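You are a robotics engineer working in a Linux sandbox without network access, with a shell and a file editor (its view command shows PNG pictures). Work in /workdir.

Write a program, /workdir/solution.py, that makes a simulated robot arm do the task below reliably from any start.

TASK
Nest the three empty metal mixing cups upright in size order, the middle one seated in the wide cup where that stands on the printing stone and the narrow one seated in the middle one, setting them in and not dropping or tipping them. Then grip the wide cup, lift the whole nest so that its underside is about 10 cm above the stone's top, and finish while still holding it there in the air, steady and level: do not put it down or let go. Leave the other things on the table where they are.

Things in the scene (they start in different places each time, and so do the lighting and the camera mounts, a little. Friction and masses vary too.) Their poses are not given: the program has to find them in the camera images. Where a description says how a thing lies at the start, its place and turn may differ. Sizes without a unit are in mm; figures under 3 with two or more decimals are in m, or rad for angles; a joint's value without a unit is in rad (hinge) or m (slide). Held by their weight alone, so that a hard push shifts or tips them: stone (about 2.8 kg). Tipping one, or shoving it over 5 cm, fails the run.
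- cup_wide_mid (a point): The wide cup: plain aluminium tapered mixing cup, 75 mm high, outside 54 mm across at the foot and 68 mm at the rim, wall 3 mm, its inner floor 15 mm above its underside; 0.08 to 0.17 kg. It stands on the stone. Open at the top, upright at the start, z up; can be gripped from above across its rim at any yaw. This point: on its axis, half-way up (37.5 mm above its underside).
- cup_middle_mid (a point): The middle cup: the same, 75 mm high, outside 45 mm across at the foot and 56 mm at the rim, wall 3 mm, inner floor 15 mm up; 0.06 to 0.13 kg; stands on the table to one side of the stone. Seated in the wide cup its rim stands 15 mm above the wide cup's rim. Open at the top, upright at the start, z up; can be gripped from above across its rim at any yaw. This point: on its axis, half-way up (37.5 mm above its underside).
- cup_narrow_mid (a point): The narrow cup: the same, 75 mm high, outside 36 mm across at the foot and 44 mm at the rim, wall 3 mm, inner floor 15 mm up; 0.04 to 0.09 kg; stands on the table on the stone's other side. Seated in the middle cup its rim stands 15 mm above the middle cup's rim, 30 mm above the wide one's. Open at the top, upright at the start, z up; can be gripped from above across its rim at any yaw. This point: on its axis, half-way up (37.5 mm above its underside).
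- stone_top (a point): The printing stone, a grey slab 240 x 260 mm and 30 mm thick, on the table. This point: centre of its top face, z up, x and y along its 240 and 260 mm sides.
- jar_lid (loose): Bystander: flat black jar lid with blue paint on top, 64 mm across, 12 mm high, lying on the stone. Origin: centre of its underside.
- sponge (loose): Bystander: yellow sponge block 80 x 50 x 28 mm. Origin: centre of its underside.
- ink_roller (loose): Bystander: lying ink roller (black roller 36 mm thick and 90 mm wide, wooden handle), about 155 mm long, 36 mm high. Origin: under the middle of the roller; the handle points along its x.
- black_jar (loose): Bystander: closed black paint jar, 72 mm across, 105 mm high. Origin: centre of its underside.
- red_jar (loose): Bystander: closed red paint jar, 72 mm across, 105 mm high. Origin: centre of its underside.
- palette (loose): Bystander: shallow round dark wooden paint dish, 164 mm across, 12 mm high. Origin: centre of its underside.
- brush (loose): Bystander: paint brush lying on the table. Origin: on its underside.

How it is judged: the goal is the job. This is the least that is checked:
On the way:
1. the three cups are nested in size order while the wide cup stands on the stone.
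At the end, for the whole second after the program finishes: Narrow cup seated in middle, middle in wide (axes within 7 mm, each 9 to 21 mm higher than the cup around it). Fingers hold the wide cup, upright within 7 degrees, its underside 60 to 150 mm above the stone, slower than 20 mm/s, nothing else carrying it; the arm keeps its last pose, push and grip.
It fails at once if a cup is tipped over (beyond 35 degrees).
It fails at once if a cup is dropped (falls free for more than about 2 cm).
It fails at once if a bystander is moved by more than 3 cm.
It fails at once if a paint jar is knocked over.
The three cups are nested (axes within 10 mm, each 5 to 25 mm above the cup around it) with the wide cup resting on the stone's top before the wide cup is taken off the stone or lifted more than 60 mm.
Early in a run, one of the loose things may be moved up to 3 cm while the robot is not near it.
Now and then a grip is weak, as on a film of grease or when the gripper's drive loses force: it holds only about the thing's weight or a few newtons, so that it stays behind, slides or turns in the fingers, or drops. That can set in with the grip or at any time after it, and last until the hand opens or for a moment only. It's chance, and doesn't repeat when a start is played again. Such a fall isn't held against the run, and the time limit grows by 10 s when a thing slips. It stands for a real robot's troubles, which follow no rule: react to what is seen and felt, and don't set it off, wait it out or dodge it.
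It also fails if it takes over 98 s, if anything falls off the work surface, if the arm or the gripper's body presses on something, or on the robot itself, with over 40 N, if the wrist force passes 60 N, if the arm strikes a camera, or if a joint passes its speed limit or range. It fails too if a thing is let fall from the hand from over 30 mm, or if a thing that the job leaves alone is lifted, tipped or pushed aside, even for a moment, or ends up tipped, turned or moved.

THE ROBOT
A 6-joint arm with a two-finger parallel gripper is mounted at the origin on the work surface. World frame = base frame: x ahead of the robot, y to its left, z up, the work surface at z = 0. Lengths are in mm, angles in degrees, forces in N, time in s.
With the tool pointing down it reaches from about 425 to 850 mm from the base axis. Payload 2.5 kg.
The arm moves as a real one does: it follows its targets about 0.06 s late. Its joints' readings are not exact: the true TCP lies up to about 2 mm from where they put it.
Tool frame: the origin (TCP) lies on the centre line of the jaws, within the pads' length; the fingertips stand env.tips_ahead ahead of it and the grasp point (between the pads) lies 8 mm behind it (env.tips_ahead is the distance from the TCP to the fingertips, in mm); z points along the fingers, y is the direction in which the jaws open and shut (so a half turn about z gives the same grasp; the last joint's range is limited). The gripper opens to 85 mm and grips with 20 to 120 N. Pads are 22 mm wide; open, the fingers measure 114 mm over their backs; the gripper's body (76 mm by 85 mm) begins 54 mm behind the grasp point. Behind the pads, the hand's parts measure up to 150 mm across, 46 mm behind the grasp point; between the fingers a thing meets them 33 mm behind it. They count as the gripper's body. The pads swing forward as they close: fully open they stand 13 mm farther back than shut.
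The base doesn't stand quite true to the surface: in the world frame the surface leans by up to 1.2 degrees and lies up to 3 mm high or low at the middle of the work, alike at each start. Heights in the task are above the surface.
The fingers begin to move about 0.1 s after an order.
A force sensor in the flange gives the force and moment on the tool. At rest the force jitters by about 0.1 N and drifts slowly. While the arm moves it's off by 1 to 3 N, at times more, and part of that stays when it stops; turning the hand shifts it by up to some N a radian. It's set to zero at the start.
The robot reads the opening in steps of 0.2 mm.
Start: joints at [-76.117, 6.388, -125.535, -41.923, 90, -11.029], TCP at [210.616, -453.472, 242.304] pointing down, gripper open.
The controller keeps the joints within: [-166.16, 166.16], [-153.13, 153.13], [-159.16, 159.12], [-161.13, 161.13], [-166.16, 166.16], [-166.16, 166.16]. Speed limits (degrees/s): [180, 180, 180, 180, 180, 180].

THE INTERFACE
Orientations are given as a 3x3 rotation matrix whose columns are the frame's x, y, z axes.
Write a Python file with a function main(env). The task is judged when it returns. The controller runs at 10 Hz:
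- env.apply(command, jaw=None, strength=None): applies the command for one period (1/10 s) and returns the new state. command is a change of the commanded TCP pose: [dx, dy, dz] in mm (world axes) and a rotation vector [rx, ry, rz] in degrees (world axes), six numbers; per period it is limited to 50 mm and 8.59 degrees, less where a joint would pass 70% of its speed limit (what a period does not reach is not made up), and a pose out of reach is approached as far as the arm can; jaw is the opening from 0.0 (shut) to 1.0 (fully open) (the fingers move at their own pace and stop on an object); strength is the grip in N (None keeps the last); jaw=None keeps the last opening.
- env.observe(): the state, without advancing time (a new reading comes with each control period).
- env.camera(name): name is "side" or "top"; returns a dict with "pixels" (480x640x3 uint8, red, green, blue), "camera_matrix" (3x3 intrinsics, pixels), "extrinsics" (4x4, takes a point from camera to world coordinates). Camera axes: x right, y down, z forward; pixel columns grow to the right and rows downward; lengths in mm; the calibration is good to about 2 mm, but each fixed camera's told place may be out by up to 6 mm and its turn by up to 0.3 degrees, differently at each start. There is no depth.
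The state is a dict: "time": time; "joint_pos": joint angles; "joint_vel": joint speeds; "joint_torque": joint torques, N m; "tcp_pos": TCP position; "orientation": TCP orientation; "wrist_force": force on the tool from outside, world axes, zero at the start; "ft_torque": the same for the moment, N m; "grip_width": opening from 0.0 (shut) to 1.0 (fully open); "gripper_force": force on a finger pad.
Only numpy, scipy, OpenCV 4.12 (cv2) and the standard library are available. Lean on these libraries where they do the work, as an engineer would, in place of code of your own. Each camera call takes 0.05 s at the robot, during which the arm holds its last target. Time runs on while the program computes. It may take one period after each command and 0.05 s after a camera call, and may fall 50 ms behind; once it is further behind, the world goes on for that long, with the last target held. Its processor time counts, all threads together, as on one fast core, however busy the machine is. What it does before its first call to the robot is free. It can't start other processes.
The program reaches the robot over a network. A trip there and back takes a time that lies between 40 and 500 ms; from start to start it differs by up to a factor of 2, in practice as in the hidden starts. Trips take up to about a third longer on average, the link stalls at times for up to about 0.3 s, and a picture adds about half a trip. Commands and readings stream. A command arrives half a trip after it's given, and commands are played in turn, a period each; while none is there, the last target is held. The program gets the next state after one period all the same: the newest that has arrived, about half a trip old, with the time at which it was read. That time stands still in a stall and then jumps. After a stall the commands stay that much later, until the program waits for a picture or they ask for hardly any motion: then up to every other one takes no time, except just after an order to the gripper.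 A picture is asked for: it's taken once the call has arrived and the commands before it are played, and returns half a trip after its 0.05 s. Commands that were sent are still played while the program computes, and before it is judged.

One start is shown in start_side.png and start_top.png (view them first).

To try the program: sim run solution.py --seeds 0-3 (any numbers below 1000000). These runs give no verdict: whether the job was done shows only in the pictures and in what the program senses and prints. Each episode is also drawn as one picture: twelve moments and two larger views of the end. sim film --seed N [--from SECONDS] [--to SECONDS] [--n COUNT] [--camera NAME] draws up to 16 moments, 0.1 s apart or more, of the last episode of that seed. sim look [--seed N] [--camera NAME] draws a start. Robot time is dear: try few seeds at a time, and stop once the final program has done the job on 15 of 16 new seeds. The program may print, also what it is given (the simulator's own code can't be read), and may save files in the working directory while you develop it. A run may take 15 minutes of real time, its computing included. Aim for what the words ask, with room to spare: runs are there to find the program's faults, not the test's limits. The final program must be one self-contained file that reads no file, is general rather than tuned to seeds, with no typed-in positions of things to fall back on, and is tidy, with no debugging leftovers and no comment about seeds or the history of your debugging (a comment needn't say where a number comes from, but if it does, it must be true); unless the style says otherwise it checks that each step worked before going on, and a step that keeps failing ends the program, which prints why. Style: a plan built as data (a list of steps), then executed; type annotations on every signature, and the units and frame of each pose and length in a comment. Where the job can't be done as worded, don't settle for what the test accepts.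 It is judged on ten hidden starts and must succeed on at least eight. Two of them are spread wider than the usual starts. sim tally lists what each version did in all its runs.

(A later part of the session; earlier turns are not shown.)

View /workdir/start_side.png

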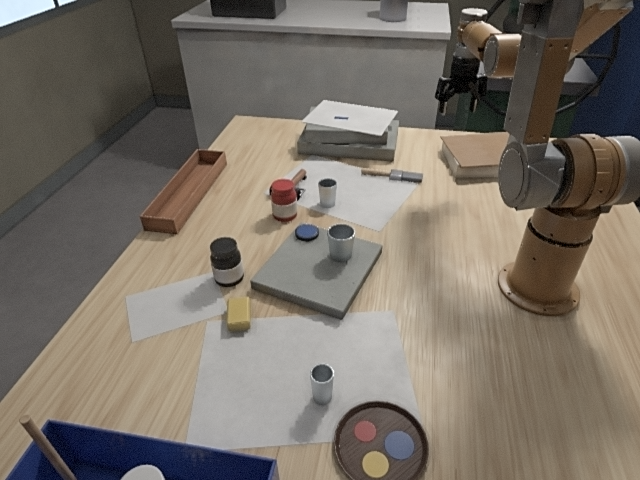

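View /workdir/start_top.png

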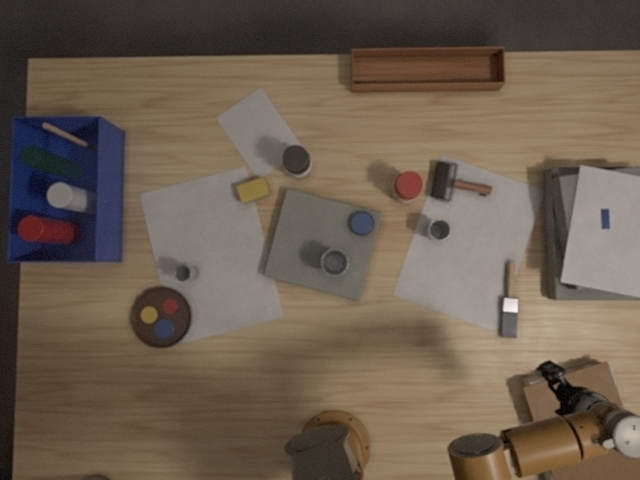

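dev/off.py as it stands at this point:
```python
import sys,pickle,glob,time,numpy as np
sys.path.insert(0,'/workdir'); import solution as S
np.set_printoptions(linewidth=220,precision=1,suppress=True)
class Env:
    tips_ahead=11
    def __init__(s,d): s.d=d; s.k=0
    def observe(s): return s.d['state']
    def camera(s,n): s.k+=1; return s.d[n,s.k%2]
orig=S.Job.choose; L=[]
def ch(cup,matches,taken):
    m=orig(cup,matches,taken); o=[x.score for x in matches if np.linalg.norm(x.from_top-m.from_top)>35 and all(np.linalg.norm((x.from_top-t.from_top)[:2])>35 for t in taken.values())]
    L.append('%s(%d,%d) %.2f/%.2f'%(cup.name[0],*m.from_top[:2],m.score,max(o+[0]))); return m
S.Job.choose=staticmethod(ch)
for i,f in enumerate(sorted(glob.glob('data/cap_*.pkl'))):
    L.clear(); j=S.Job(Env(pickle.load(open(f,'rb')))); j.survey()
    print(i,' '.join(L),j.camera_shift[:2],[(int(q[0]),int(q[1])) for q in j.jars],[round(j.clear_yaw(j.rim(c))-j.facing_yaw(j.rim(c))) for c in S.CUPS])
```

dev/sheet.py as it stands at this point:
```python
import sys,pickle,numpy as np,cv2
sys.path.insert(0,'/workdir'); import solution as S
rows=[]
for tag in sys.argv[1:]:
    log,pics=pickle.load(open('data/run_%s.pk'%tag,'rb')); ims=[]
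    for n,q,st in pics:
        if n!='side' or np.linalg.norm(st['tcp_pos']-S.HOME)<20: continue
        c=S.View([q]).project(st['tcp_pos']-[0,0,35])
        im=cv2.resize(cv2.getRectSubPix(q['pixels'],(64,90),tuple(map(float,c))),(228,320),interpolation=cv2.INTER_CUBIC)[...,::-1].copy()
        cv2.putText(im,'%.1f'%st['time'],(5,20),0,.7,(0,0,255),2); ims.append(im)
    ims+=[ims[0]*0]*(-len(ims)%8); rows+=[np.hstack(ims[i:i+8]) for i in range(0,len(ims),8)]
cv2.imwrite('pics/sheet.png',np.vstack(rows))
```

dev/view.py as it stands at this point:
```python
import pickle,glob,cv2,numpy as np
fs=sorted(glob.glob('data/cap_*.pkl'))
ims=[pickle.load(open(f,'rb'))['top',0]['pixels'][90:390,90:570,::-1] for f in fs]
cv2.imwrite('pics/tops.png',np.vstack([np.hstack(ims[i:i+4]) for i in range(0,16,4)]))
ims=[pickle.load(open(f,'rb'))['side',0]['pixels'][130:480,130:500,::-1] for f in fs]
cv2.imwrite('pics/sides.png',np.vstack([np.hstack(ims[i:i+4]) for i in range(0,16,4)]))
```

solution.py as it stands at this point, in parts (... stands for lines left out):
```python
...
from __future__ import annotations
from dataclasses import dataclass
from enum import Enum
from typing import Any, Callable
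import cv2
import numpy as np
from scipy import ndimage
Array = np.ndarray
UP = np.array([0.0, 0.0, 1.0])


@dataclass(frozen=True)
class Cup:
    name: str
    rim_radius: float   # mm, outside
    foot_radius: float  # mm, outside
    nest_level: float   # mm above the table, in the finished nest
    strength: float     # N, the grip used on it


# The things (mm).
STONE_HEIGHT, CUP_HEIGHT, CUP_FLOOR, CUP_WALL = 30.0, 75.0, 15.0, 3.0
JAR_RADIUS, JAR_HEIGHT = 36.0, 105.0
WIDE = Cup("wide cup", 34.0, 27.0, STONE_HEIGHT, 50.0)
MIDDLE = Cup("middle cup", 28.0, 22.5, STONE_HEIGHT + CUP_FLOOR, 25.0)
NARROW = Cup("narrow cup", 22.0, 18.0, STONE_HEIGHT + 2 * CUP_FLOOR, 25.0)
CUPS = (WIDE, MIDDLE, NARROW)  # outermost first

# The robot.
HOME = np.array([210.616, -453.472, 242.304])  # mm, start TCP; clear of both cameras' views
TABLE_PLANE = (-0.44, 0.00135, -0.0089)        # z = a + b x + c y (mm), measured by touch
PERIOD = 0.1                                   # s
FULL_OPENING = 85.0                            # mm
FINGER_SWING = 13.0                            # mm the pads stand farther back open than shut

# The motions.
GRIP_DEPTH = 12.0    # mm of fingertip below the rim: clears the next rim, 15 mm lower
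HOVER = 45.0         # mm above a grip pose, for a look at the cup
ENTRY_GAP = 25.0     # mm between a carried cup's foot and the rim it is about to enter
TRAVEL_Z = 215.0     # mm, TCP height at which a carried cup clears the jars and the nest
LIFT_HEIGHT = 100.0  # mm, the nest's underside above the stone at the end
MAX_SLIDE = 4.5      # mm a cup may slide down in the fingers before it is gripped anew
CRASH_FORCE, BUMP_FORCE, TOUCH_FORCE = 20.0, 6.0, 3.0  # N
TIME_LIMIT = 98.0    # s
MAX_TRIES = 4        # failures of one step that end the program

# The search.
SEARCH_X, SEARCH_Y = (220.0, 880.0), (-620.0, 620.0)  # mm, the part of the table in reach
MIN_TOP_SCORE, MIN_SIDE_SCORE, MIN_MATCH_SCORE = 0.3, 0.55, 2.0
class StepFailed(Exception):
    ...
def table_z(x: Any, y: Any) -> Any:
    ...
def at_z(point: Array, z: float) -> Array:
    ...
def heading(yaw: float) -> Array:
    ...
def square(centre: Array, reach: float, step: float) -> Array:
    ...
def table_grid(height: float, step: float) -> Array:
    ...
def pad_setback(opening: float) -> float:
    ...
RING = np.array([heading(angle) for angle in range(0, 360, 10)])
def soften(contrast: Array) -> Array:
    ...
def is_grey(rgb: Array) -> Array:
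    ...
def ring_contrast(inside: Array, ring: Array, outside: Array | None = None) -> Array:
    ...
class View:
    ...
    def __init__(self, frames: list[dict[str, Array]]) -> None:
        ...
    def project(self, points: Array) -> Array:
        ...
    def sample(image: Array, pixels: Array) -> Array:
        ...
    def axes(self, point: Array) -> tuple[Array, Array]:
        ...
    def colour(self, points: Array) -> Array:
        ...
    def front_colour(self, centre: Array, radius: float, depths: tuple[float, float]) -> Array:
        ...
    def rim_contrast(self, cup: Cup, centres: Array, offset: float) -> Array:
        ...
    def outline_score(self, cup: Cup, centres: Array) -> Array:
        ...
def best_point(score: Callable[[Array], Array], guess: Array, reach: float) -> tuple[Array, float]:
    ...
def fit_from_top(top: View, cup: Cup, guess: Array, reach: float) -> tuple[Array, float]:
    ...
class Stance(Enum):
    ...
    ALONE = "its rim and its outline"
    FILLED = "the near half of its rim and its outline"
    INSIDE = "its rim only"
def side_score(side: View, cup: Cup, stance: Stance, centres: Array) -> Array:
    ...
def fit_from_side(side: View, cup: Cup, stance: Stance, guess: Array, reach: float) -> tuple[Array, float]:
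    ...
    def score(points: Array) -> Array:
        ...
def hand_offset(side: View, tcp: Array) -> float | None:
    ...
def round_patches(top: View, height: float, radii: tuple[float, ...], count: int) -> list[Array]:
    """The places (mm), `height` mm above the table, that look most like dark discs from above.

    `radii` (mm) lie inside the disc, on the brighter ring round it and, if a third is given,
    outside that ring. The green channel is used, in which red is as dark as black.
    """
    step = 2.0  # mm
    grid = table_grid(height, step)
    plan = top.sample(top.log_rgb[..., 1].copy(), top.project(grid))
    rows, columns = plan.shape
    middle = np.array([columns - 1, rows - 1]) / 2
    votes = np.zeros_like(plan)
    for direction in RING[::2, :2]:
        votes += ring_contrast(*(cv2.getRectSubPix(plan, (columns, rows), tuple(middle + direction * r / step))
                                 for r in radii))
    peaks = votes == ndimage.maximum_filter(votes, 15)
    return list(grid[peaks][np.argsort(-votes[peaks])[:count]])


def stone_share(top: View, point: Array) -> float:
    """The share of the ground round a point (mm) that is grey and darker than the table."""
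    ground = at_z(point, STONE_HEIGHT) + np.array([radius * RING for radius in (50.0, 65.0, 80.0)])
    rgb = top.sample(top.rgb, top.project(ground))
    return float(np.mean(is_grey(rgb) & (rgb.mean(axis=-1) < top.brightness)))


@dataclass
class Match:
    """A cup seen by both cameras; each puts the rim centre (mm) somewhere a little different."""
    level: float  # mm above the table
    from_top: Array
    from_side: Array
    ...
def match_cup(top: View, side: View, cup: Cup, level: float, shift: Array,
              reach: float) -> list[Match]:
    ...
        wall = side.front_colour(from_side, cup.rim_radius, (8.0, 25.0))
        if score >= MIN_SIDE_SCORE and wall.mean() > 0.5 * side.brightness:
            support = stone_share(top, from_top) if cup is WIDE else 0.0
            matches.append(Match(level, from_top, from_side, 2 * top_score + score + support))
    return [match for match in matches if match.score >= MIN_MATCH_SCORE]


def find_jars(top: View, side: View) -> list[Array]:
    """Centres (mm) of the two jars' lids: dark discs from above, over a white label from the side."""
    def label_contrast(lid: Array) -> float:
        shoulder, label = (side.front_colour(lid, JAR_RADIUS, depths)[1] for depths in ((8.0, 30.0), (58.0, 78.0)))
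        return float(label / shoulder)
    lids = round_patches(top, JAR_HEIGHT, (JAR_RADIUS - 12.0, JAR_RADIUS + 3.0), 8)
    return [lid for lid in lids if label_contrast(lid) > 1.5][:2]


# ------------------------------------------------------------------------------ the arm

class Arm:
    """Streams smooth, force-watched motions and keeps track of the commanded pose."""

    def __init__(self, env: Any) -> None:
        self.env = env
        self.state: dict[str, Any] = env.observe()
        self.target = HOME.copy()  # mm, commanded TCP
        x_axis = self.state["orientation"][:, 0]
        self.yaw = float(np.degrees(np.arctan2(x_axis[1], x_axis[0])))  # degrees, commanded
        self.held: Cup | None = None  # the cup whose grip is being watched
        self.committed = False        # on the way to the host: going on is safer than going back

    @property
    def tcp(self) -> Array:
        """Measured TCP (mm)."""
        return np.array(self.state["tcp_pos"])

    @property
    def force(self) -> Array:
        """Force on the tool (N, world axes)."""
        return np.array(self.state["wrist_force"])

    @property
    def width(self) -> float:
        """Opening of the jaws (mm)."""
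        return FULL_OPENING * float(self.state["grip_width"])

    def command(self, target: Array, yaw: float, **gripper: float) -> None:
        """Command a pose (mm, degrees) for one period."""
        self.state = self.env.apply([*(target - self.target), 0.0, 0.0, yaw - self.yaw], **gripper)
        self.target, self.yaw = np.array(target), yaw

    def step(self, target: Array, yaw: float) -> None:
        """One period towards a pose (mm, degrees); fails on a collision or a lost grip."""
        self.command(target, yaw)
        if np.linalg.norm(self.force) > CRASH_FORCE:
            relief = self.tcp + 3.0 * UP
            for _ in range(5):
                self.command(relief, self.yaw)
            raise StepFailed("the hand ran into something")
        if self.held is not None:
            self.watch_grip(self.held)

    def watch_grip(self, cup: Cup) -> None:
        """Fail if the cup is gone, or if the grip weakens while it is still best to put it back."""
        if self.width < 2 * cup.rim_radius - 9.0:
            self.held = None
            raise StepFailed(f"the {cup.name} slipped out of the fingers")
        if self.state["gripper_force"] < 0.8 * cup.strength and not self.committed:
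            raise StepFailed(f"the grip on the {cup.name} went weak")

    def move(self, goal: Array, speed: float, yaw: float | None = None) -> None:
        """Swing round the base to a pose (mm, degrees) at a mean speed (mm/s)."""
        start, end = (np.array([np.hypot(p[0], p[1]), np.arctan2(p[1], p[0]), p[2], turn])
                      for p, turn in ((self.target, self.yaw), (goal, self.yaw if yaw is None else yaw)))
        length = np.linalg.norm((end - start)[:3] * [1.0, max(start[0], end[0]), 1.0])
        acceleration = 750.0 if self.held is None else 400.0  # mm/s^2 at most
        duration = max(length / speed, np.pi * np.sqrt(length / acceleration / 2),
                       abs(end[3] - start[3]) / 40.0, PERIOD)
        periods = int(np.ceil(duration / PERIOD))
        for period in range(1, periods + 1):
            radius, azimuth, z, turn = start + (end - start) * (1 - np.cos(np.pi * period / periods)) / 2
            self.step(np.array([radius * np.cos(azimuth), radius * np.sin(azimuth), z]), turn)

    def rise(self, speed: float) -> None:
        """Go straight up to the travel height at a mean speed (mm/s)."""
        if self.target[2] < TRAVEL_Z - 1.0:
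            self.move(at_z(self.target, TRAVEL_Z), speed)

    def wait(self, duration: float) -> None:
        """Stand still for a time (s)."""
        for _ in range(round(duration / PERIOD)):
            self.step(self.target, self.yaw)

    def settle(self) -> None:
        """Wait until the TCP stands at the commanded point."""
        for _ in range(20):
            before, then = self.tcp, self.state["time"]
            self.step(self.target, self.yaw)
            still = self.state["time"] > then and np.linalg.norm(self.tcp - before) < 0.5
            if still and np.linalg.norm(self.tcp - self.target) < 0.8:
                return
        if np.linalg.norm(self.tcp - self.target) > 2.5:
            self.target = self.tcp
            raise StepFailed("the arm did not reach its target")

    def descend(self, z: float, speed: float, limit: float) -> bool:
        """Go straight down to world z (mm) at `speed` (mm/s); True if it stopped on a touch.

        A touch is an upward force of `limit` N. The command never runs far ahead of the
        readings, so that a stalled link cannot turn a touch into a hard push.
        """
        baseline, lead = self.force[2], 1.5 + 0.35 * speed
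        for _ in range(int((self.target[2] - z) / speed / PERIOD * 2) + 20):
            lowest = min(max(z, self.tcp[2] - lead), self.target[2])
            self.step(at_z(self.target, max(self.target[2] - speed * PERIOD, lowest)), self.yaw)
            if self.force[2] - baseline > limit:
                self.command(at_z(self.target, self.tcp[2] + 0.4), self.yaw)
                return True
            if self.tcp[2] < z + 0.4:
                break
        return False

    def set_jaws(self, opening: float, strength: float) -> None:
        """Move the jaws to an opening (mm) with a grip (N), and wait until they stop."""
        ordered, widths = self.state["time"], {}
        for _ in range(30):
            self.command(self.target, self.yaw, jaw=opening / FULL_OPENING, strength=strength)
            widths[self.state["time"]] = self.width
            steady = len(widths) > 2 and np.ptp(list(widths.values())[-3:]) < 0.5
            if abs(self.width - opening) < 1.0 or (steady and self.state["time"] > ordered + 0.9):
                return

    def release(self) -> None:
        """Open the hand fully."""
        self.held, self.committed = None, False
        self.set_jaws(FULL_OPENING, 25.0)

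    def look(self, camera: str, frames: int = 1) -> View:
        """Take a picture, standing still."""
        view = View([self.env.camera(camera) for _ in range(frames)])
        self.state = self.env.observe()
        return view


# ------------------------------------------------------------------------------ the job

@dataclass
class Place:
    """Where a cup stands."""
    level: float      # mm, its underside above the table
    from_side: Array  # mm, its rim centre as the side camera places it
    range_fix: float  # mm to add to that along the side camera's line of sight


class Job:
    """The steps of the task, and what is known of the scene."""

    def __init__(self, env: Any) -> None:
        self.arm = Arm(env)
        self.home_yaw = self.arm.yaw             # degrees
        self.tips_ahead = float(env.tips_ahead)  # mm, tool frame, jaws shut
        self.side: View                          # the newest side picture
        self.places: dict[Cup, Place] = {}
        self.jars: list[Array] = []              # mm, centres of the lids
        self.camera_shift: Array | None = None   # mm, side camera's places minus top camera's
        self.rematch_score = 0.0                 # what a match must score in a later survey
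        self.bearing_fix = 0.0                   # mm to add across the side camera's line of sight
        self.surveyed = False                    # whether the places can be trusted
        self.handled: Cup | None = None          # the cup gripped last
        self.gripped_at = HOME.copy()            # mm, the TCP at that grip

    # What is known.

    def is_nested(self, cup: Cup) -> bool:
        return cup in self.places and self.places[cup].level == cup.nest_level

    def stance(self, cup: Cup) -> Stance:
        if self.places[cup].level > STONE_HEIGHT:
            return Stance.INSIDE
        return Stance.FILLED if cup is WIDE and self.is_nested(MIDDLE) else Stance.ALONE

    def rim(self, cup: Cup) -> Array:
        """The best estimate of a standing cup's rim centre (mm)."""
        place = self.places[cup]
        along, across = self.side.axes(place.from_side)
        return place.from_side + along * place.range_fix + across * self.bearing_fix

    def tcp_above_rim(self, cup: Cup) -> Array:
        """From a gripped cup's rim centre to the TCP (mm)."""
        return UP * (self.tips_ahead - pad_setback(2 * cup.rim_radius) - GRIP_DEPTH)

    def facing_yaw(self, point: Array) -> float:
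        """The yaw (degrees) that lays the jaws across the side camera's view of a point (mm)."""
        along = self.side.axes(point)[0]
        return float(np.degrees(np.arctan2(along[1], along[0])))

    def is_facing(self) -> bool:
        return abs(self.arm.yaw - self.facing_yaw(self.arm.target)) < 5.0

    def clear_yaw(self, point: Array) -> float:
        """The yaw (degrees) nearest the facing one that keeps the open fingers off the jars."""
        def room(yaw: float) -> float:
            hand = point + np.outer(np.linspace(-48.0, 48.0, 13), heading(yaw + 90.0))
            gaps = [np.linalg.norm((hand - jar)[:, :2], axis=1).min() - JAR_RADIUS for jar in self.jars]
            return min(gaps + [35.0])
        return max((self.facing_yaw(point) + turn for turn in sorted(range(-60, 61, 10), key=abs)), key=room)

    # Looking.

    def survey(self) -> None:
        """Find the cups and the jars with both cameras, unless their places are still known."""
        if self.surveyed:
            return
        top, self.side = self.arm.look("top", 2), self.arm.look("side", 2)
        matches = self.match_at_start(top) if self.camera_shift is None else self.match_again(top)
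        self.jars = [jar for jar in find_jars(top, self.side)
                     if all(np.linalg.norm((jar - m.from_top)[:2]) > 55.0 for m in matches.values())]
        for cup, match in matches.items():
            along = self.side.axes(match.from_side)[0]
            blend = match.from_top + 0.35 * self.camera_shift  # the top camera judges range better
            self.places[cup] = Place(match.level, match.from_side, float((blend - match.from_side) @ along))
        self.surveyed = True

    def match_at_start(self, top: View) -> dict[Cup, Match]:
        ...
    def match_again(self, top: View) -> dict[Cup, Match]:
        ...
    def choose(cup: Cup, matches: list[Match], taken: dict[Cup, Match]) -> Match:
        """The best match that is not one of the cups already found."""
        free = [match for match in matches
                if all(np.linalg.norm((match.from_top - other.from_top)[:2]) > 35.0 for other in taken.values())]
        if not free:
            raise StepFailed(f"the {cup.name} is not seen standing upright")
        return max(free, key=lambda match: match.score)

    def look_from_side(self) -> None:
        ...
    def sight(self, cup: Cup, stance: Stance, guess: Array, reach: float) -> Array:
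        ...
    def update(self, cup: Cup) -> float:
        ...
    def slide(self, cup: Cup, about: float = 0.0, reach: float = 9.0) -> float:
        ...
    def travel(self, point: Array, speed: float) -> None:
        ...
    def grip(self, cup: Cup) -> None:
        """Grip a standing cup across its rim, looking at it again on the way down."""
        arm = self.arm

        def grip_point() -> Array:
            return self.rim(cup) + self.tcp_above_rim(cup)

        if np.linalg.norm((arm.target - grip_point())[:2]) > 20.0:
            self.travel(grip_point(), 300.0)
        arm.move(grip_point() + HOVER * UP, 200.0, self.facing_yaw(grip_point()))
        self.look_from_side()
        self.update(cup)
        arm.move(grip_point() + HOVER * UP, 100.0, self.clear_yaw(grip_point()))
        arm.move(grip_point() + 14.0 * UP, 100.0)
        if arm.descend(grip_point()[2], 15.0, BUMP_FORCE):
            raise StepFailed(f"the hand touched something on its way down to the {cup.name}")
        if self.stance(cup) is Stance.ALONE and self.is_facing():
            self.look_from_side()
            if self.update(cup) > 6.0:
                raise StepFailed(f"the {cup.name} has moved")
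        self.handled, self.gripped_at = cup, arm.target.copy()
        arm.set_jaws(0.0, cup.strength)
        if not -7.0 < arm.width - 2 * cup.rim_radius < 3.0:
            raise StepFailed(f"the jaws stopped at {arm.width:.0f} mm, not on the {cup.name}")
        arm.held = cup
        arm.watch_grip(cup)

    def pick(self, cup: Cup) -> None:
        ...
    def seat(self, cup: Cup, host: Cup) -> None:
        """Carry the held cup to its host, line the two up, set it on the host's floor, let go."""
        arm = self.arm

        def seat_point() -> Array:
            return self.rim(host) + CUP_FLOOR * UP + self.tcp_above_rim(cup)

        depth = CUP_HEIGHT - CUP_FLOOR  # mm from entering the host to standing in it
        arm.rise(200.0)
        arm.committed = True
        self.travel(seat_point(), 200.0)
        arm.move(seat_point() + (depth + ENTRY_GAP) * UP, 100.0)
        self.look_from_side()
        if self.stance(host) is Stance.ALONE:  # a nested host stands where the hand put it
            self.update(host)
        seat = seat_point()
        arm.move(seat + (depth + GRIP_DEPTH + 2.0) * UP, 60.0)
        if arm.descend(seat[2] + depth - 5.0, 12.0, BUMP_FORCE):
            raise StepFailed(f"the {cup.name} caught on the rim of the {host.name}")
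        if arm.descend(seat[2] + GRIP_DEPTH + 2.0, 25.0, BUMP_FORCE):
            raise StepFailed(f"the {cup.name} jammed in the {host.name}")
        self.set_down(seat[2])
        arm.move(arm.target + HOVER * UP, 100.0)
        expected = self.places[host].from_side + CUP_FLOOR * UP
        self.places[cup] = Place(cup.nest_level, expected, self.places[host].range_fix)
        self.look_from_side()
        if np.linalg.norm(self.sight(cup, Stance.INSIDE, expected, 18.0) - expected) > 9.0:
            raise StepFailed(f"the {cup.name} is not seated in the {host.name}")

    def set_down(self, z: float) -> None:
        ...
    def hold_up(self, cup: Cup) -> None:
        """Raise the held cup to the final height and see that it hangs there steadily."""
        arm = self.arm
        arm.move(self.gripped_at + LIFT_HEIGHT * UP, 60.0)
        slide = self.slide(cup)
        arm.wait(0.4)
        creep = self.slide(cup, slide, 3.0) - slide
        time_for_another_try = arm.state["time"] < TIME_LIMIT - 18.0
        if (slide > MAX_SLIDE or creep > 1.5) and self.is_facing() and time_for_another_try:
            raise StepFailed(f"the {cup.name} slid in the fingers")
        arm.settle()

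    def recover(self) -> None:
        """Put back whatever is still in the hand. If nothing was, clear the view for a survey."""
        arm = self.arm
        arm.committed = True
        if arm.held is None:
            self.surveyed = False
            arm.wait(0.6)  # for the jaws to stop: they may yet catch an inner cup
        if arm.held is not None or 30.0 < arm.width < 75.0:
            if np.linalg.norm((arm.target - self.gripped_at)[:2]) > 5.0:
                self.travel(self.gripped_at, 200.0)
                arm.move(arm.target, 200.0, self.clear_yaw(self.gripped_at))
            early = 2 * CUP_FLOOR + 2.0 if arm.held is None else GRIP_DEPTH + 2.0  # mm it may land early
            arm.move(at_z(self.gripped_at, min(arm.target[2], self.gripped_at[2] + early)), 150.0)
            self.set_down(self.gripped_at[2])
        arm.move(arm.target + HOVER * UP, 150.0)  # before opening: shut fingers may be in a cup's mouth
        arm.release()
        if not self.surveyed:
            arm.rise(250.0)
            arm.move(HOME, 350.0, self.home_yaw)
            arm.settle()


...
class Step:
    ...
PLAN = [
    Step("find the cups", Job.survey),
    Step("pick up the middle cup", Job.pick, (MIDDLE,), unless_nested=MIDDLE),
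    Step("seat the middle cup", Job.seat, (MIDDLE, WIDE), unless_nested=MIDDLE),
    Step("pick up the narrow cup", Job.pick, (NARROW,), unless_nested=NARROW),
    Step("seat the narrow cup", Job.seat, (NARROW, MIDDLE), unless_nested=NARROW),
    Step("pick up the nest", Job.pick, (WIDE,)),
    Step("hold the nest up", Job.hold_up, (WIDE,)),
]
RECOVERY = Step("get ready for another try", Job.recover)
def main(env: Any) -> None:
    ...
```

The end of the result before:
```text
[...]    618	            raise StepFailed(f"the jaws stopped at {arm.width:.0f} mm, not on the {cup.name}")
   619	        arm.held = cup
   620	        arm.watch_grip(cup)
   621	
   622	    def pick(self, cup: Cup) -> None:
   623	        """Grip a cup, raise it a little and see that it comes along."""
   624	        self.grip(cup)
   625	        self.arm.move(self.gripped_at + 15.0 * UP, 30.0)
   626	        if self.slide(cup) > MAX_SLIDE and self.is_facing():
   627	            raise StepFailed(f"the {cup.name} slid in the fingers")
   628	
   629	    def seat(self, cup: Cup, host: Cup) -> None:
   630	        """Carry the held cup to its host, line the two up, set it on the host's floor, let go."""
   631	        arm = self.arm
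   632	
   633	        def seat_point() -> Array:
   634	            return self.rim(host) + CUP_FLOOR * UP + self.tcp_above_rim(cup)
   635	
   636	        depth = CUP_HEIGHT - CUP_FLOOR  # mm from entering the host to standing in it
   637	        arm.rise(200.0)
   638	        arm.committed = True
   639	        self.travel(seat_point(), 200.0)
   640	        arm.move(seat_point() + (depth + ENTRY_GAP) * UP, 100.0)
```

```bash
cd /workdir; python3 - <<'E'
s=open('solution.py').read()
def rep(a,b,n=1):
    global s
    assert a in s,a
    s=s.replace(a,b,n)
def cut(a,b,new):
    global s
    i=s.index(a); j=s.index(b,i); s=s[:i]+new+s[j:]
rep("CUPS = (WIDE, MIDDLE, NARROW)  # outermost first\n","")
cut("        ordered, widths =","    def release",'''        start, widths = self.width, {}  # by the time of the reading, which repeats in a stall
        for _ in range(30):
            self.command(self.target, self.yaw, jaw=opening / FULL_OPENING, strength=strength)
            widths[self.state["time"]] = self.width
            moved = abs(self.width - start) > 3.0
            steady = len(widths) > 3 and np.ptp(list(widths.values())[-4:]) < 0.5
            if abs(self.width - opening) < 1.0 or (moved and steady):
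                return

''')
cut("    def clear_yaw(","    # Looking.",'''    def clear_yaw(self, point: Array) -> float:
        """The yaw (degrees) nearest the facing one that leaves the open hand room at a point (mm)."""
        tall_things = self.jars + [self.rim(cup) for cup in self.places]
        others = [thing for thing in tall_things if np.linalg.norm((thing - point)[:2]) > 55.0]

        def room(yaw: float) -> float:
            """The gap (mm) beside the line through the fingers; 35 mm is as good as any more."""
            hand = point + np.outer(np.linspace(-48.0, 48.0, 13), heading(yaw + 90.0))
            gaps = [np.linalg.norm((hand - thing)[:, :2], axis=1).min() - JAR_RADIUS for thing in others]
            return min(gaps + [35.0])

        turns = sorted(range(-60, 61, 10), key=abs)
        return max((self.facing_yaw(point) + turn for turn in turns), key=room)

''')
cut("        self.jars = [jar for jar","        for cup, match in matches.items()","        self.jars = find_jars(top, self.side)\n")
rep("MAX_SLIDE = 4.5 ","MAX_SLIDE = 5.5 ")
rep("creep > 1.5","creep > MAX_CREEP")
rep("CRASH_FORCE, BUMP","MAX_CREEP = 2.0      # mm the nest may seem to sink between two pictures at the end\nCRASH_FORCE, BUMP")
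rep('''        shoulder, label = (side.front_colour(lid, JAR_RADIUS, depths)[1] for depths in ((8.0, 30.0), (58.0, 78.0)))
        return float(label / shoulder)
''','''        shoulder = side.front_colour(lid, JAR_RADIUS, (8.0, 30.0))
        label = side.front_colour(lid, JAR_RADIUS, (58.0, 78.0))
        return float(label[1] / shoulder[1])

''')
rep('''        votes += ring_contrast(*(cv2.getRectSubPix(plan, (columns, rows), tuple(middle + direction * r / step))
                                 for r in radii))
''','''        centres = [tuple(middle + direction * radius / step) for radius in radii]
        votes += ring_contrast(*(cv2.getRectSubPix(plan, (columns, rows), centre) for centre in centres))
''')
rep('''        free = [match for match in matches
                if all(np.linalg.norm((match.from_top - other.from_top)[:2]) > 35.0 for other in taken.values())]
''','''        free = [match for match in matches
                if all(np.linalg.norm((match.from_top - other.from_top)[:2]) > 35.0
                       for other in taken.values())]
''')
rep('''    level: float  # mm above the table
    from_top: Array
    from_side: Array
''','''    level: float      # mm above the table
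    from_top: Array   # mm
    from_side: Array  # mm
''')
open('solution.py','w').write(s)
E
sed -i 's/S.CUPS/(S.WIDE,S.MIDDLE,S.NARROW)/' dev/off.py; python3 dev/off.py | tail -12 | cut -c1-150
i=0
for c in "self.held is MIDDLE and 90<self.tcp[2]<130" "self.held is NARROW and 76<self.tcp[2]<100" ; do i=$((i+1)); (cat solution.py dev/tail.py; sed "s/COND/$c/" dev/inj.py) > dev/inj$i.py; echo "== $c"; sim run dev/inj$i.py --seeds $((39+i)) & done; wait
```

```text
28 m(423,215) 3.42/2.16 n(536,-238) 3.36/2.00 w(504,8) 4.57/2.28 [-1.1  5.8] [(706, 78), (750, -74)] [0, 0, 0]
29 m(453,-294) 3.91/2.32 n(499,305) 3.80/2.36 w(443,-17) 5.20/2.50 [ 7.4 -0.5] [(756, -120), (654, 24)] [0, 0, 0]
30 m(504,424) 3.44/2.03 n(517,-393) 3.07/2.00 w(446,67) 3.92/2.57 [ 3.  -5.8] [(694, 4)] [0, 0, 0]
31 m(587,257) 3.01/2.10 n(523,-422) 3.15/0.00 w(444,18) 4.18/2.11 [-11.   -3.6] [(726, -68), (706, 68)] [0, 0, 0]
32 m(669,261) 3.00/2.12 n(388,-228) 2.86/0.00 w(446,34) 3.15/2.58 [-4.2  8. ] [(716, 42), (710, -92)] [0, 0, 0]
33 m(551,-348) 3.31/0.00 n(597,391) 3.49/0.00 w(479,-59) 4.07/0.00 [ 2.4 -1.9] [(774, -62)] [0, 0, 0]
34 m(534,-372) 3.02/2.18 n(387,310) 3.56/2.06 w(428,63) 4.05/0.00 [ 0.2 -2.1] [(700, -30)] [0, 0, 0]
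35 m(570,193) 3.60/0.00 n(480,-246) 3.41/2.58 w(446,61) 4.21/2.72 [-4.3  8.5] [(740, 182), (742, -136)] [0, 0, 0]
36 m(576,-205) 3.43/2.11 n(469,301) 3.63/2.20 w(660,105) 4.14/2.35 [5.7 3.8] [(764, 66), (728, -112)] [0, 0, 0]
37 m(474,-396) 3.26/0.00 n(387,348) 3.26/0.00 w(511,83) 4.20/0.00 [  7.3 -15. ] [] [0, 0, 0]
38 m(609,317) 3.71/2.14 n(510,-309) 3.27/2.23 w(472,-137) 4.02/2.21 [2.1 2. ] [(738, 104), (728, -184)] [0, 0, 0]
39 m(452,362) 3.49/2.12 n(461,-285) 3.38/2.13 w(442,129) 4.24/2.66 [-1.  -4.3] [(684, -36), (762, 44)] [0, 0, 0]
== self.held is MIDDLE and 90<self.tcp[2]<130
== self.held is NARROW and 76<self.tcp[2]<100
seed 41: ran (70.98 s, 0.4 s of it while the program computed)
  peaks (forces smoothed over 0.04 s; joint_speed as a share of its limit): {'wrist_N': 14.3, 'joint_speed': 0.38}
  printed:
    29.2 s: could not pick up the narrow cup: the grip on the narrow cup went weak
    29.6 s: could not get ready for another try: the narrow cup slipped out of the fingers
    37.3 s: could not get ready for another try: the arm did not reach its target
    69.6 s: holding the nest above the stone.
    rec 72367916323 
     b0.5 m[-0.6,-0.9|1.50] . b0.5 m[1.1,1.4|1.46] jaw54.3@7s b0.5 SLIDE1.0 b1.5 w[-0.5,-0.1|1.11] . . . touch(+2.3) jaw85.0@20s 
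     b1.5 m[2.3,1.1|1.43] b1.5 n[-0.2,0.3|1.18] . b1.0 n[0.0,0.2|1.18] jaw42.0@28s INJECT@28.9 jaw85.0@32s jaw85.0@39s b1.5 n[-1.0,-0.1|1.18] . b1.5 n[0.5,0.2|1.18] jaw42.2@48s b1.5 SLIDE-1.6 b1.5 . . . touch(+1.9) jaw85.0@61s 
     b1.5 n[1.2,-0.3|1.50] b1.5 w[-3.8,-1.0|1.34] . jaw65.2@66s b1.5 SLIDE0.8 b1.5 SLIDE1.6 b1.5 SLIDE2.6
seed 41 drawn, picture: /workdir/pics/film_45_41.png
1 run
seed 40: ran (70.23 s, 0.57 s of it while the program computed)
  peaks (forces smoothed over 0.04 s; joint_speed as a share of its limit): {'wrist_N': 7.44, 'joint_speed': 0.28}
  printed:
    8.2 s: could not seat the middle cup: the grip on the middle cup went weak
    8.6 s: could not get ready for another try: the middle cup slipped out of the fingers
    58.5 s: could not pick up the nest: the grip on the wide cup went weak
    68.9 s: holding the nest above the stone.
    rec 72367299963 
     b1.5 m[-0.2,0.0|1.45] . b1.5 m[-0.4,0.6|1.31] jaw54.5@7s b2.0 SLIDE-0.4 INJECT@8.0 jaw84.8@11s b1.5 m[-0.4,0.3|1.40] . b2.0 m[0.1,0.5|1.28] jaw54.5@20s b2.0 SLIDE-1.2 b-0.0 w[-1.4,-0.3|1.19] . . . touch(+2.3) jaw85.0@33s 
     b0.5 m[-1.5,-0.5|1.42] b-0.0 n[0.0,0.0|1.46] . b-0.0 n[-0.2,0.0|1.56] jaw42.2@41s b-0.0 SLIDE0.6 b-0.0 . . . touch(+2.0) jaw85.0@53s 
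     b0.5 n[-3.2,0.7|1.65] b0.5 w[-0.6,0.5|1.39] . jaw64.2@58s . touch(+2.3) jaw84.5@61s 
     jaw85.0@62s b0.5 w[-0.1,0.3|1.49] . jaw63.8@65s b0.5 SLIDE1.6 b-0.0 SLIDE4.6 b0.5 SLIDE4.4
seed 40 drawn, picture: /workdir/pics/film_44_40.png
1 run
```

```bash
cd /workdir; python3 - <<'E'
import pickle,numpy as np
np.set_printoptions(precision=1,suppress=True,linewidth=200)
log,p=pickle.load(open('data/run_72367916323.pk','rb')); t=np.array([210.616, -453.472, 242.304])
for i,(c,k,s) in enumerate(log):
    t=t+c[:3]
    if 31.5<s['time']<40 and i%2==0: print('%.2f'%s['time'],t,s['tcp_pos'],np.array(c[3:]),s['joint_pos'],s['joint_vel'])
E
python3 dev/sheet.py 72367299963
```

View /workdir/pics/sheet.png

```text
31.65 [394.  343.6 125.9] [393.9 343.7 126. ] [0. 0. 0.] [  30.6   28.4 -128.5  -66.9   90.   115.6] [ 0.1 -0.1 -0.  -0.1  0.  -0. ]
31.84 [394.  343.6 129.3] [393.9 343.7 126. ] [0. 0. 0.] [  30.6   28.4 -128.5  -66.9   90.   115.6] [-0.1  0.1  0.   0.   0.  -0.1]
32.05 [394.  343.6 153.4] [392.6 342.8 130. ] [0. 0. 0.] [  30.6   27.4 -128.3  -65.3   90.   115.7] [ -0.2 -17.5   2.1  19.9  -0.4  -0. ]
32.24 [394.  343.6 187.5] [393.3 343.3 156.6] [0. 0. 0.] [  30.6   22.7 -127.4  -59.9   90.   115.7] [ -0.3 -29.8   7.3  36.8  -0.1   0. ]
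32.43 [394.  343.6 211.6] [393.7 343.6 190.1] [0. 0. 0.] [  30.6   17.1 -125.6  -52.8   90.   115.7] [  0.6 -24.7  10.1  33.2   0.3   0. ]
32.65 [395.9 341.2 215.1] [394.  343.9 214.1] [0.  0.  0.1] [  30.6   13.6 -124.   -47.8   90.   115.7] [ 0.4 -5.6  3.8  8.5  0.3  0. ]
32.85 [410.8 322.2 215.8] [397.1 339.  214.7] [0.  0.  0.3] [  29.9   13.4 -123.9  -47.2   90.   114.8] [ -9.7  -0.2   0.7  -0.1  -0.2 -11.5]
33.03 [437.2 283.4 217.1] [412.9 319.2 215.2] [0.  0.  0.5] [  27.1   13.3 -123.9  -47.1   90.   111.5] [-21.   -1.8  -0.2   0.7   0.  -25.7]
33.25 [468.7 224.  219. ] [443.2 274.3 217.3] [0.  0.  0.7] [  21.2   12.9 -123.9  -46.8   90.   104.5] [-34.3  -2.3  -0.7   1.6  -0.3 -40.3]
33.45 [496.8 144.8 221.4] [474.7 211.2 219.3] [0.  0.  0.9] [  13.4   12.4 -124.1  -46.4   90.    95.2] [-44.4  -3.   -0.8   2.1  -0.2 -52.3]
33.64 [512.7  49.7 224.1] [500.4 132.5 221.7] [0. 0. 1.] [   4.2   11.8 -124.2  -46.    90.    84.3] [-51.8  -3.5  -1.    2.5  -0.1 -61.4]
33.84 [509.8 -54.1 227.1] [514.1  35.9 224.5] [0.  0.  1.1] [  -6.7   11.  -124.4  -45.5   90.    71.4] [-55.9  -3.8  -1.2   2.8  -0.  -66.4]
34.05 [ 485.3 -157.1  230.2] [507.8 -68.2 227.6] [0.  0.  1.1] [ -18.4   10.2 -124.7  -44.9   90.    57.5] [-56.3  -4.6  -1.9   2.7   0.  -67.4]
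34.25 [ 441.7 -250.2  233.2] [ 482.5 -160.9  230.4] [0.  0.  1.1] [ -29.3    9.3 -125.2  -44.4   90.    44.4] [-50.8  -5.8  -3.6   2.6   1.  -66.2]
34.44 [ 385.7 -326.5  235.9] [ 439.9 -246.2  233.2] [0. 0. 1.] [ -40.2    8.2 -125.7  -44.    90.    31.5] [-56.4  -5.5  -3.    2.5   0.2 -66.5]
34.64 [ 326.6 -383.   238.3] [ 383.  -320.7  236. ] [0.  0.  0.8] [ -51.     7.2 -126.3  -43.5   90.    18.7] [-50.7  -4.8  -2.3   2.3   0.  -59.4]
34.83 [ 273.6 -420.6  240.2] [ 328.7 -371.6  238.2] [0.  0.  0.6] [ -59.6    6.4 -126.7  -43.1   90.     8.5] [-43.4  -3.8  -1.7   2.   -0.4 -50.1]
35.05 [ 234.2 -442.5  241.5] [ 269.9 -412.5  240.3] [0.  0.  0.4] [ -68.     5.6 -127.   -42.6   90.    -1.3] [-30.2  -2.6  -1.2   1.5   0.4 -35.7]
35.25 [ 213.3 -452.3  242.2] [ 232.6 -432.5  241.5] [0.  0.  0.2] [ -73.     5.1 -127.2  -42.4   90.    -7.2] [-17.8  -1.5  -0.6   0.9   0.6 -21. ]
35.45 [ 210.6 -453.5  242.3] [ 214.7 -440.6  242. ] [0. 0. 0.] [ -75.3    4.9 -127.3  -42.3   90.   -10. ] [-3.9 -0.4 -0.3  0.2  0.4 -5. ]
35.64 [ 210.6 -453.5  242.3] [ 213.3 -441.   242. ] [0. 0. 0.] [ -75.5    4.9 -127.4  -42.3   90.   -10.3] [-0.5  0.1  0.1 -0.1 -0.3 -0.1]
35.85 [ 210.6 -453.5  242.3] [ 213.3 -440.9  241.9] [0. 0. 0.] [ -75.5    4.9 -127.4  -42.3   90.   -10.3] [-0.2  0.1  0.   0.  -0.  -0. ]
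36.04 [ 210.6 -453.5  242.3] [ 213.3 -440.9  241.9] [0. 0. 0.] [ -75.5    4.9 -127.4  -42.3   90.   -10.3] [ 0.1 -0.  -0.1 -0.   0.   0. ]
36.24 [ 210.6 -453.5  242.3] [ 213.3 -440.8  241.8] [0. 0. 0.] [ -75.5    4.9 -127.4  -42.3   90.   -10.3] [ 0.   0.   0.  -0.1 -0.2  0.1]
36.42 [ 210.6 -453.5  242.3] [ 213.4 -440.7  241.8] [0. 0. 0.] [ -75.4    4.9 -127.4  -42.3   90.   -10.3] [ 0.1  0.1 -0.   0.1  0.   0. ]
36.65 [ 210.6 -453.5  242.3] [ 213.4 -440.8  241.8] [0. 0. 0.] [ -75.4    4.9 -127.4  -42.3   90.   -10.3] [ 0.1 -0.2 -0.  -0.   0.  -0. ]
36.85 [ 210.6 -453.5  242.3] [ 213.4 -440.8  242. ] [0. 0. 0.] [ -75.4    4.9 -127.4  -42.3   90.   -10.3] [-0. -0. -0.  0. -0.  0.]
37.04 [ 210.6 -453.5  242.3] [ 213.4 -440.8  242. ] [0. 0. 0.] [ -75.4    4.9 -127.4  -42.3   90.   -10.3] [ 0.   0.  -0.1  0.1 -0.  -0. ]
37.24 [ 210.6 -453.5  242.3] [ 213.4 -440.8  242. ] [0. 0. 0.] [ -75.4    4.9 -127.4  -42.3   90.   -10.3] [ 0.1  0.1  0.1 -0.   0.1  0. ]
37.43 [ 210.6 -453.5  242.3] [ 213.4 -440.8  242. ] [0. 0. 0.] [ -75.4    4.9 -127.4  -42.3   90.   -10.3] [ 0.1  0.   0.1 -0.   0.1 -0.1]
37.65 [ 210.6 -453.5  242.3] [ 213.4 -440.8  242. ] [0. 0. 0.] [ -75.4    4.9 -127.4  -42.3   90.   -10.3] [-0.1  0.   0.   0.1 -0.   0. ]
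37.84 [ 210.6 -453.5  242.3] [ 213.4 -440.8  242. ] [0. 0. 0.] [ -75.4    4.9 -127.4  -42.3   90.   -10.3] [ 0.   0.   0.1 -0.  -0.  -0.1]
38.05 [ 210.6 -453.5  245.3] [ 213.4 -440.8  242. ] [0. 0. 0.] [ -75.4    4.9 -127.4  -42.3   90.   -10.3] [-0.   0.1  0.1  0.  -0.   0. ]
38.23 [ 210.6 -453.5  264.8] [ 213.1 -439.4  242.9] [0. 0. 0.] [ -75.4    4.5 -127.3  -41.5   90.   -10.3] [-0.2 -5.5  4.4 11.6 -0.1 -0. ]
38.45 [ 210.6 -453.5  284.3] [ 213.3 -440.3  264.2] [0. 0. 0.] [ -75.4    2.  -125.   -36.9   90.   -10.3] [ -0.  -14.1  13.   25.8  -0.1   0. ]
38.65 [ 210.6 -453.5  287.3] [ 213.4 -440.8  284.5] [0. 0. 0.] [ -75.4   -0.3 -122.7  -32.6   90.   -10.3] [ 0.4 -6.3  7.1 11.6  0.2  0.1]
38.84 [ 210.  -456.6  276.1] [ 213.2 -440.4  286.9] [0. 0. 0.] [ -75.4   -0.5 -122.4  -31.8   90.   -10.3] [ 0.2  0.4  0.2 -0.2 -0.1  0. ]
39.05 [ 208.6 -463.   253.8] [ 213.4 -444.1  276.4] [0. 0. 0.] [ -75.5    1.1 -123.2  -34.4   90.   -10.5] [ -1.4  15.4  -8.5 -21.8   0.2  -1.5]
39.24 [ 207.8 -466.1  242.6] [ 211.9 -449.6  253.8] [0. 0. 0.] [ -75.9    4.5 -124.8  -39.1   90.   -10.8] [ -1.8  16.8  -6.8 -22.   -0.   -1.5]
39.44 [ 207.8 -466.1  242.6] [ 211.  -452.8  241.4] [0. 0. 0.] [ -76.1    6.4 -125.5  -41.8   90.   -11. ] [-0.6  2.2 -0.2 -4.4 -0.1 -0.2]
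39.65 [ 207.8 -466.1  242.6] [ 210.8 -453.4  241.8] [0. 0. 0.] [ -76.1    6.5 -125.5  -41.9   90.   -11. ] [-0.1 -0.2  0.5 -0.3  0.1  0. ]
```

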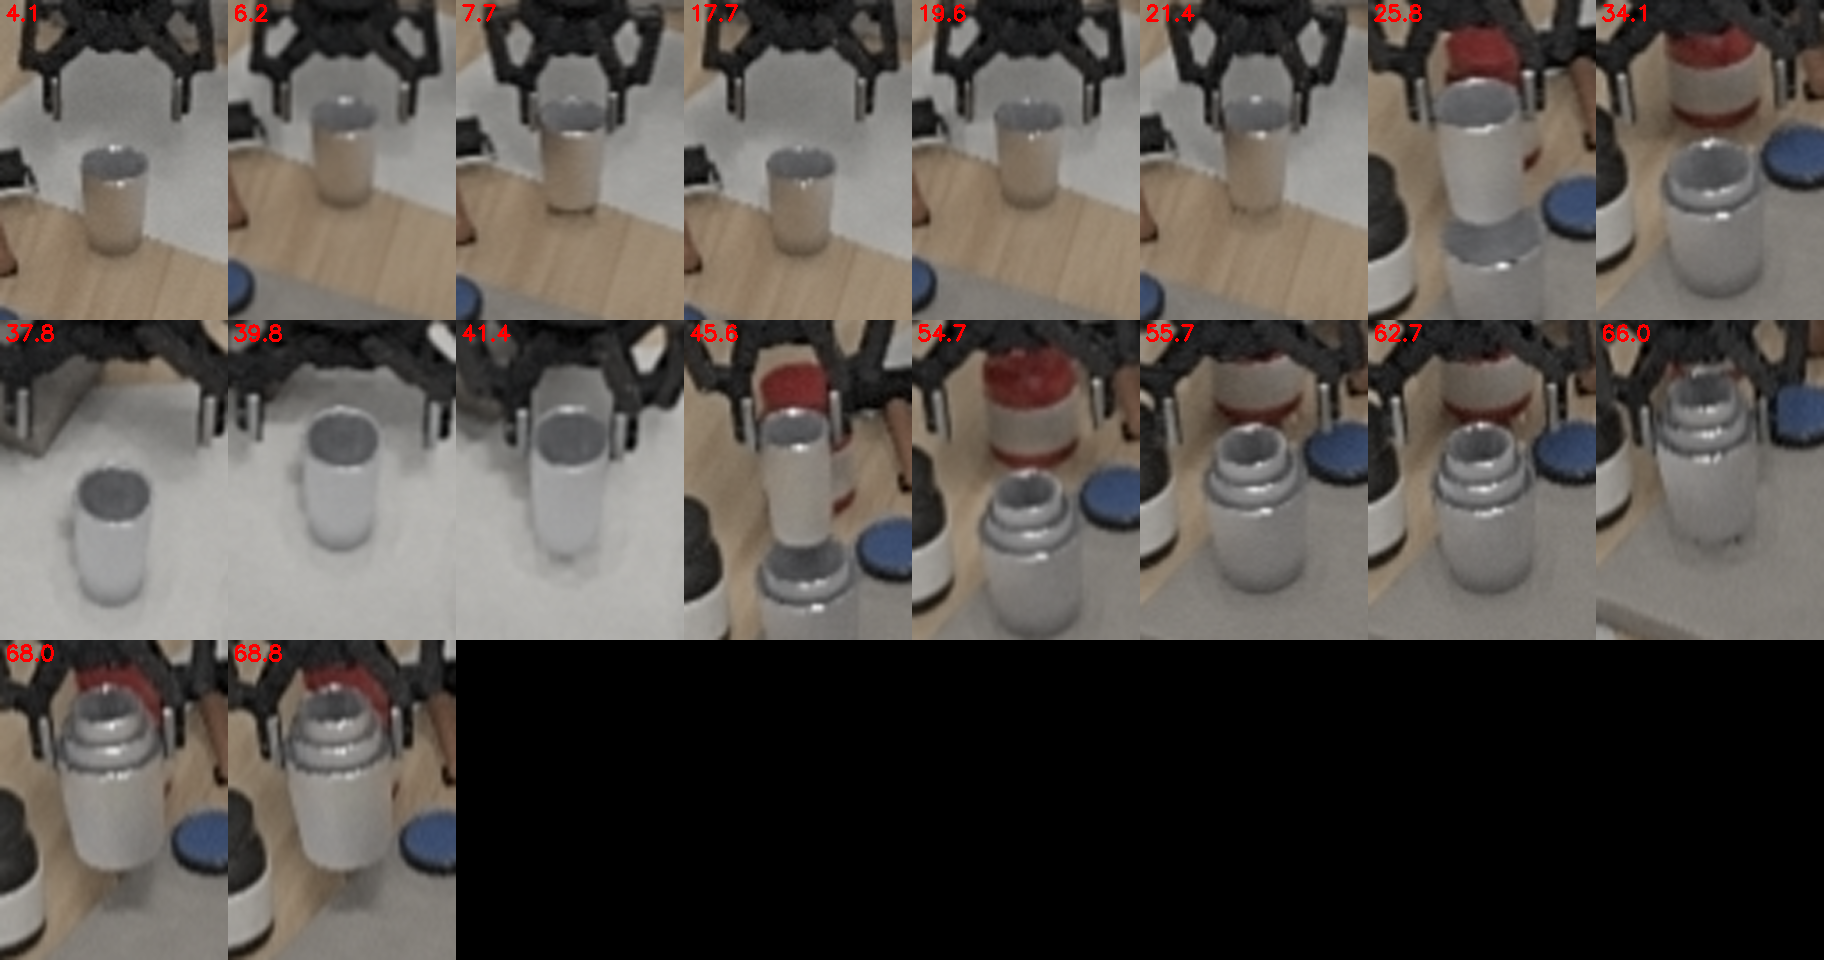

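```bash
cd /workdir; python3 - <<'E'
s=open('solution.py').read()
def rep(a,b,n=1):
    global s
    assert a in s,a
    s=s.replace(a,b,n)
rep("arm.move(HOME, 350.0,","arm.move(HOME, SWING_SPEED,")
rep("self.travel(grip_point(), 300.0)","self.travel(grip_point(), SWING_SPEED)")
rep("self.travel(seat_point(), 200.0)","self.travel(seat_point(), CARRY_SPEED)")
rep("self.travel(self.gripped_at, 200.0)","self.travel(self.gripped_at, CARRY_SPEED)")
rep("arm.rise(200.0)","arm.rise(CARRY_SPEED)"); rep("arm.rise(250.0)","arm.rise(SWING_SPEED)")
rep("MAX_SLIDE =","SWING_SPEED = 290.0  # mm/s, mean; the peak stays under the controller's 50 mm a period\nCARRY_SPEED = 200.0  # mm/s, mean, with a cup in the hand\nMAX_SLIDE =")
rep("def find_jars(top: View, side: View)","def find_jars(top: View, side: View, shift: Array)")
rep('''over a white label from the side."""''','''over a white label from the side.

    `shift` (mm) takes a place in the top picture to the same place in the side picture.
    """''')
rep("label_contrast(lid) > 1.5]","label_contrast(lid + shift) > 1.5]")
rep("find_jars(top, self.side)","find_jars(top, self.side, self.camera_shift)")
open('solution.py','w').write(s)
E
cat > dev/j2.py <<'E'
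import sys,pickle,glob,numpy as np
sys.path.insert(0,'/workdir'); import solution as S
for i,f in enumerate(sorted(glob.glob('data/cap_*.pkl'))):
    d=pickle.load(open(f,'rb')); j=S.Job.__new__(S.Job); t=S.View([d['top',0],d['top',1]]); j.side=s=S.View([d['side',0],d['side',1]]); j.match_at_start(t)
    o=[]
    for l in S.round_patches(t,105,(24,39),8):
        r=s.front_colour(l+j.camera_shift,36,(58,78))[1]/s.front_colour(l+j.camera_shift,36,(8,30))[1]
        if r>1.2: o.append((int(l[0]),int(l[1]),round(float(r),2)))
    print(i,o)
E
python3 dev/j2.py
```

```text
0 [(674, 122, 2.73), (724, -176, 1.97), (560, 394, 1.6)]
1 [(678, -148, 3.23), (720, -60, 2.54), (832, 618, 2.92)]
2 [(746, 126, 3.14), (788, -24, 2.65), (524, 216, 1.66)]
3 [(694, 114, 2.69), (774, 36, 1.65), (566, 90, 1.24)]
4 [(726, -100, 2.21), (706, 184, 2.11), (510, 376, 1.24)]
5 [(722, 196, 2.58), (768, 20, 2.23)]
6 [(668, 158, 3.28), (750, -58, 2.74), (814, 614, 1.2), (426, 198, 1.41)]
7 [(786, -80, 2.97), (706, 66, 2.25), (364, 276, 1.52)]
8 [(698, -36, 1.88), (716, -196, 1.71), (816, 610, 1.3)]
9 [(716, 130, 1.79), (686, -152, 1.86)]
10 [(750, 106, 2.07), (750, -34, 2.15)]
11 [(720, 46, 2.04), (728, -92, 1.68), (584, 320, 1.25)]
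12 [(754, 78, 3.49), (670, -128, 2.95), (824, 618, 1.73), (582, -262, 1.26)]
13 [(752, -2, 3.83), (730, -124, 2.79)]
14 [(770, -90, 3.04), (766, 34, 2.34)]
15 [(784, -2, 3.65), (724, -84, 2.88), (526, 58, 1.45), (480, 402, 1.27), (816, 618, 2.0)]
16 [(680, 14, 3.45)]
17 [(748, -162, 2.41), (754, 36, 3.28)]
18 [(748, 28, 3.73), (682, -170, 3.04), (818, 616, 2.02)]
19 [(710, -14, 1.99), (748, 92, 1.92), (440, 16, 1.41), (502, 340, 1.22), (814, 616, 1.42)]
20 [(668, 158, 3.26), (750, -58, 2.74), (428, 196, 1.51)]
21 [(722, 196, 2.61), (768, 18, 2.29)]
22 [(786, -80, 2.97), (706, 66, 2.25), (364, 278, 1.4)]
23 [(726, -100, 2.2), (706, 184, 2.1), (510, 378, 1.23)]
24 [(698, -36, 1.88), (716, -196, 1.72), (528, -366, 1.21)]
25 [(720, 46, 2.05), (728, -92, 1.68), (584, 320, 1.24)]
26 [(716, 130, 1.79), (686, -152, 1.87)]
27 [(750, 106, 2.07), (750, -34, 2.14)]
28 [(706, 78, 2.29), (750, -74, 1.86), (430, 200, 1.45)]
29 [(756, -120, 4.06), (654, 24, 2.66), (438, 44, 1.33), (814, 618, 1.73), (220, -510, 1.22)]
30 [(694, 4, 2.64), (502, 386, 1.25)]
31 [(726, -68, 2.9), (706, 68, 2.38), (222, -524, 1.2)]
32 [(716, 42, 2.64), (710, -92, 3.52)]
33 [(774, -62, 2.98), (816, 614, 1.29)]
34 [(700, -30, 2.08), (226, -520, 1.28)]
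35 [(740, 182, 1.74), (742, -136, 1.66), (662, -528, 1.41)]
36 [(764, 66, 3.11), (728, -112, 2.28)]
37 [(732, 172, 1.44), (694, -56, 2.09)]
38 [(738, 104, 3.68), (728, -184, 2.6)]
39 [(684, -36, 3.14), (762, 44, 2.42), (460, 336, 1.32)]
40 [(732, 172, 1.44), (694, -56, 2.09)]
41 [(764, 66, 3.11), (728, -112, 2.28)]
```

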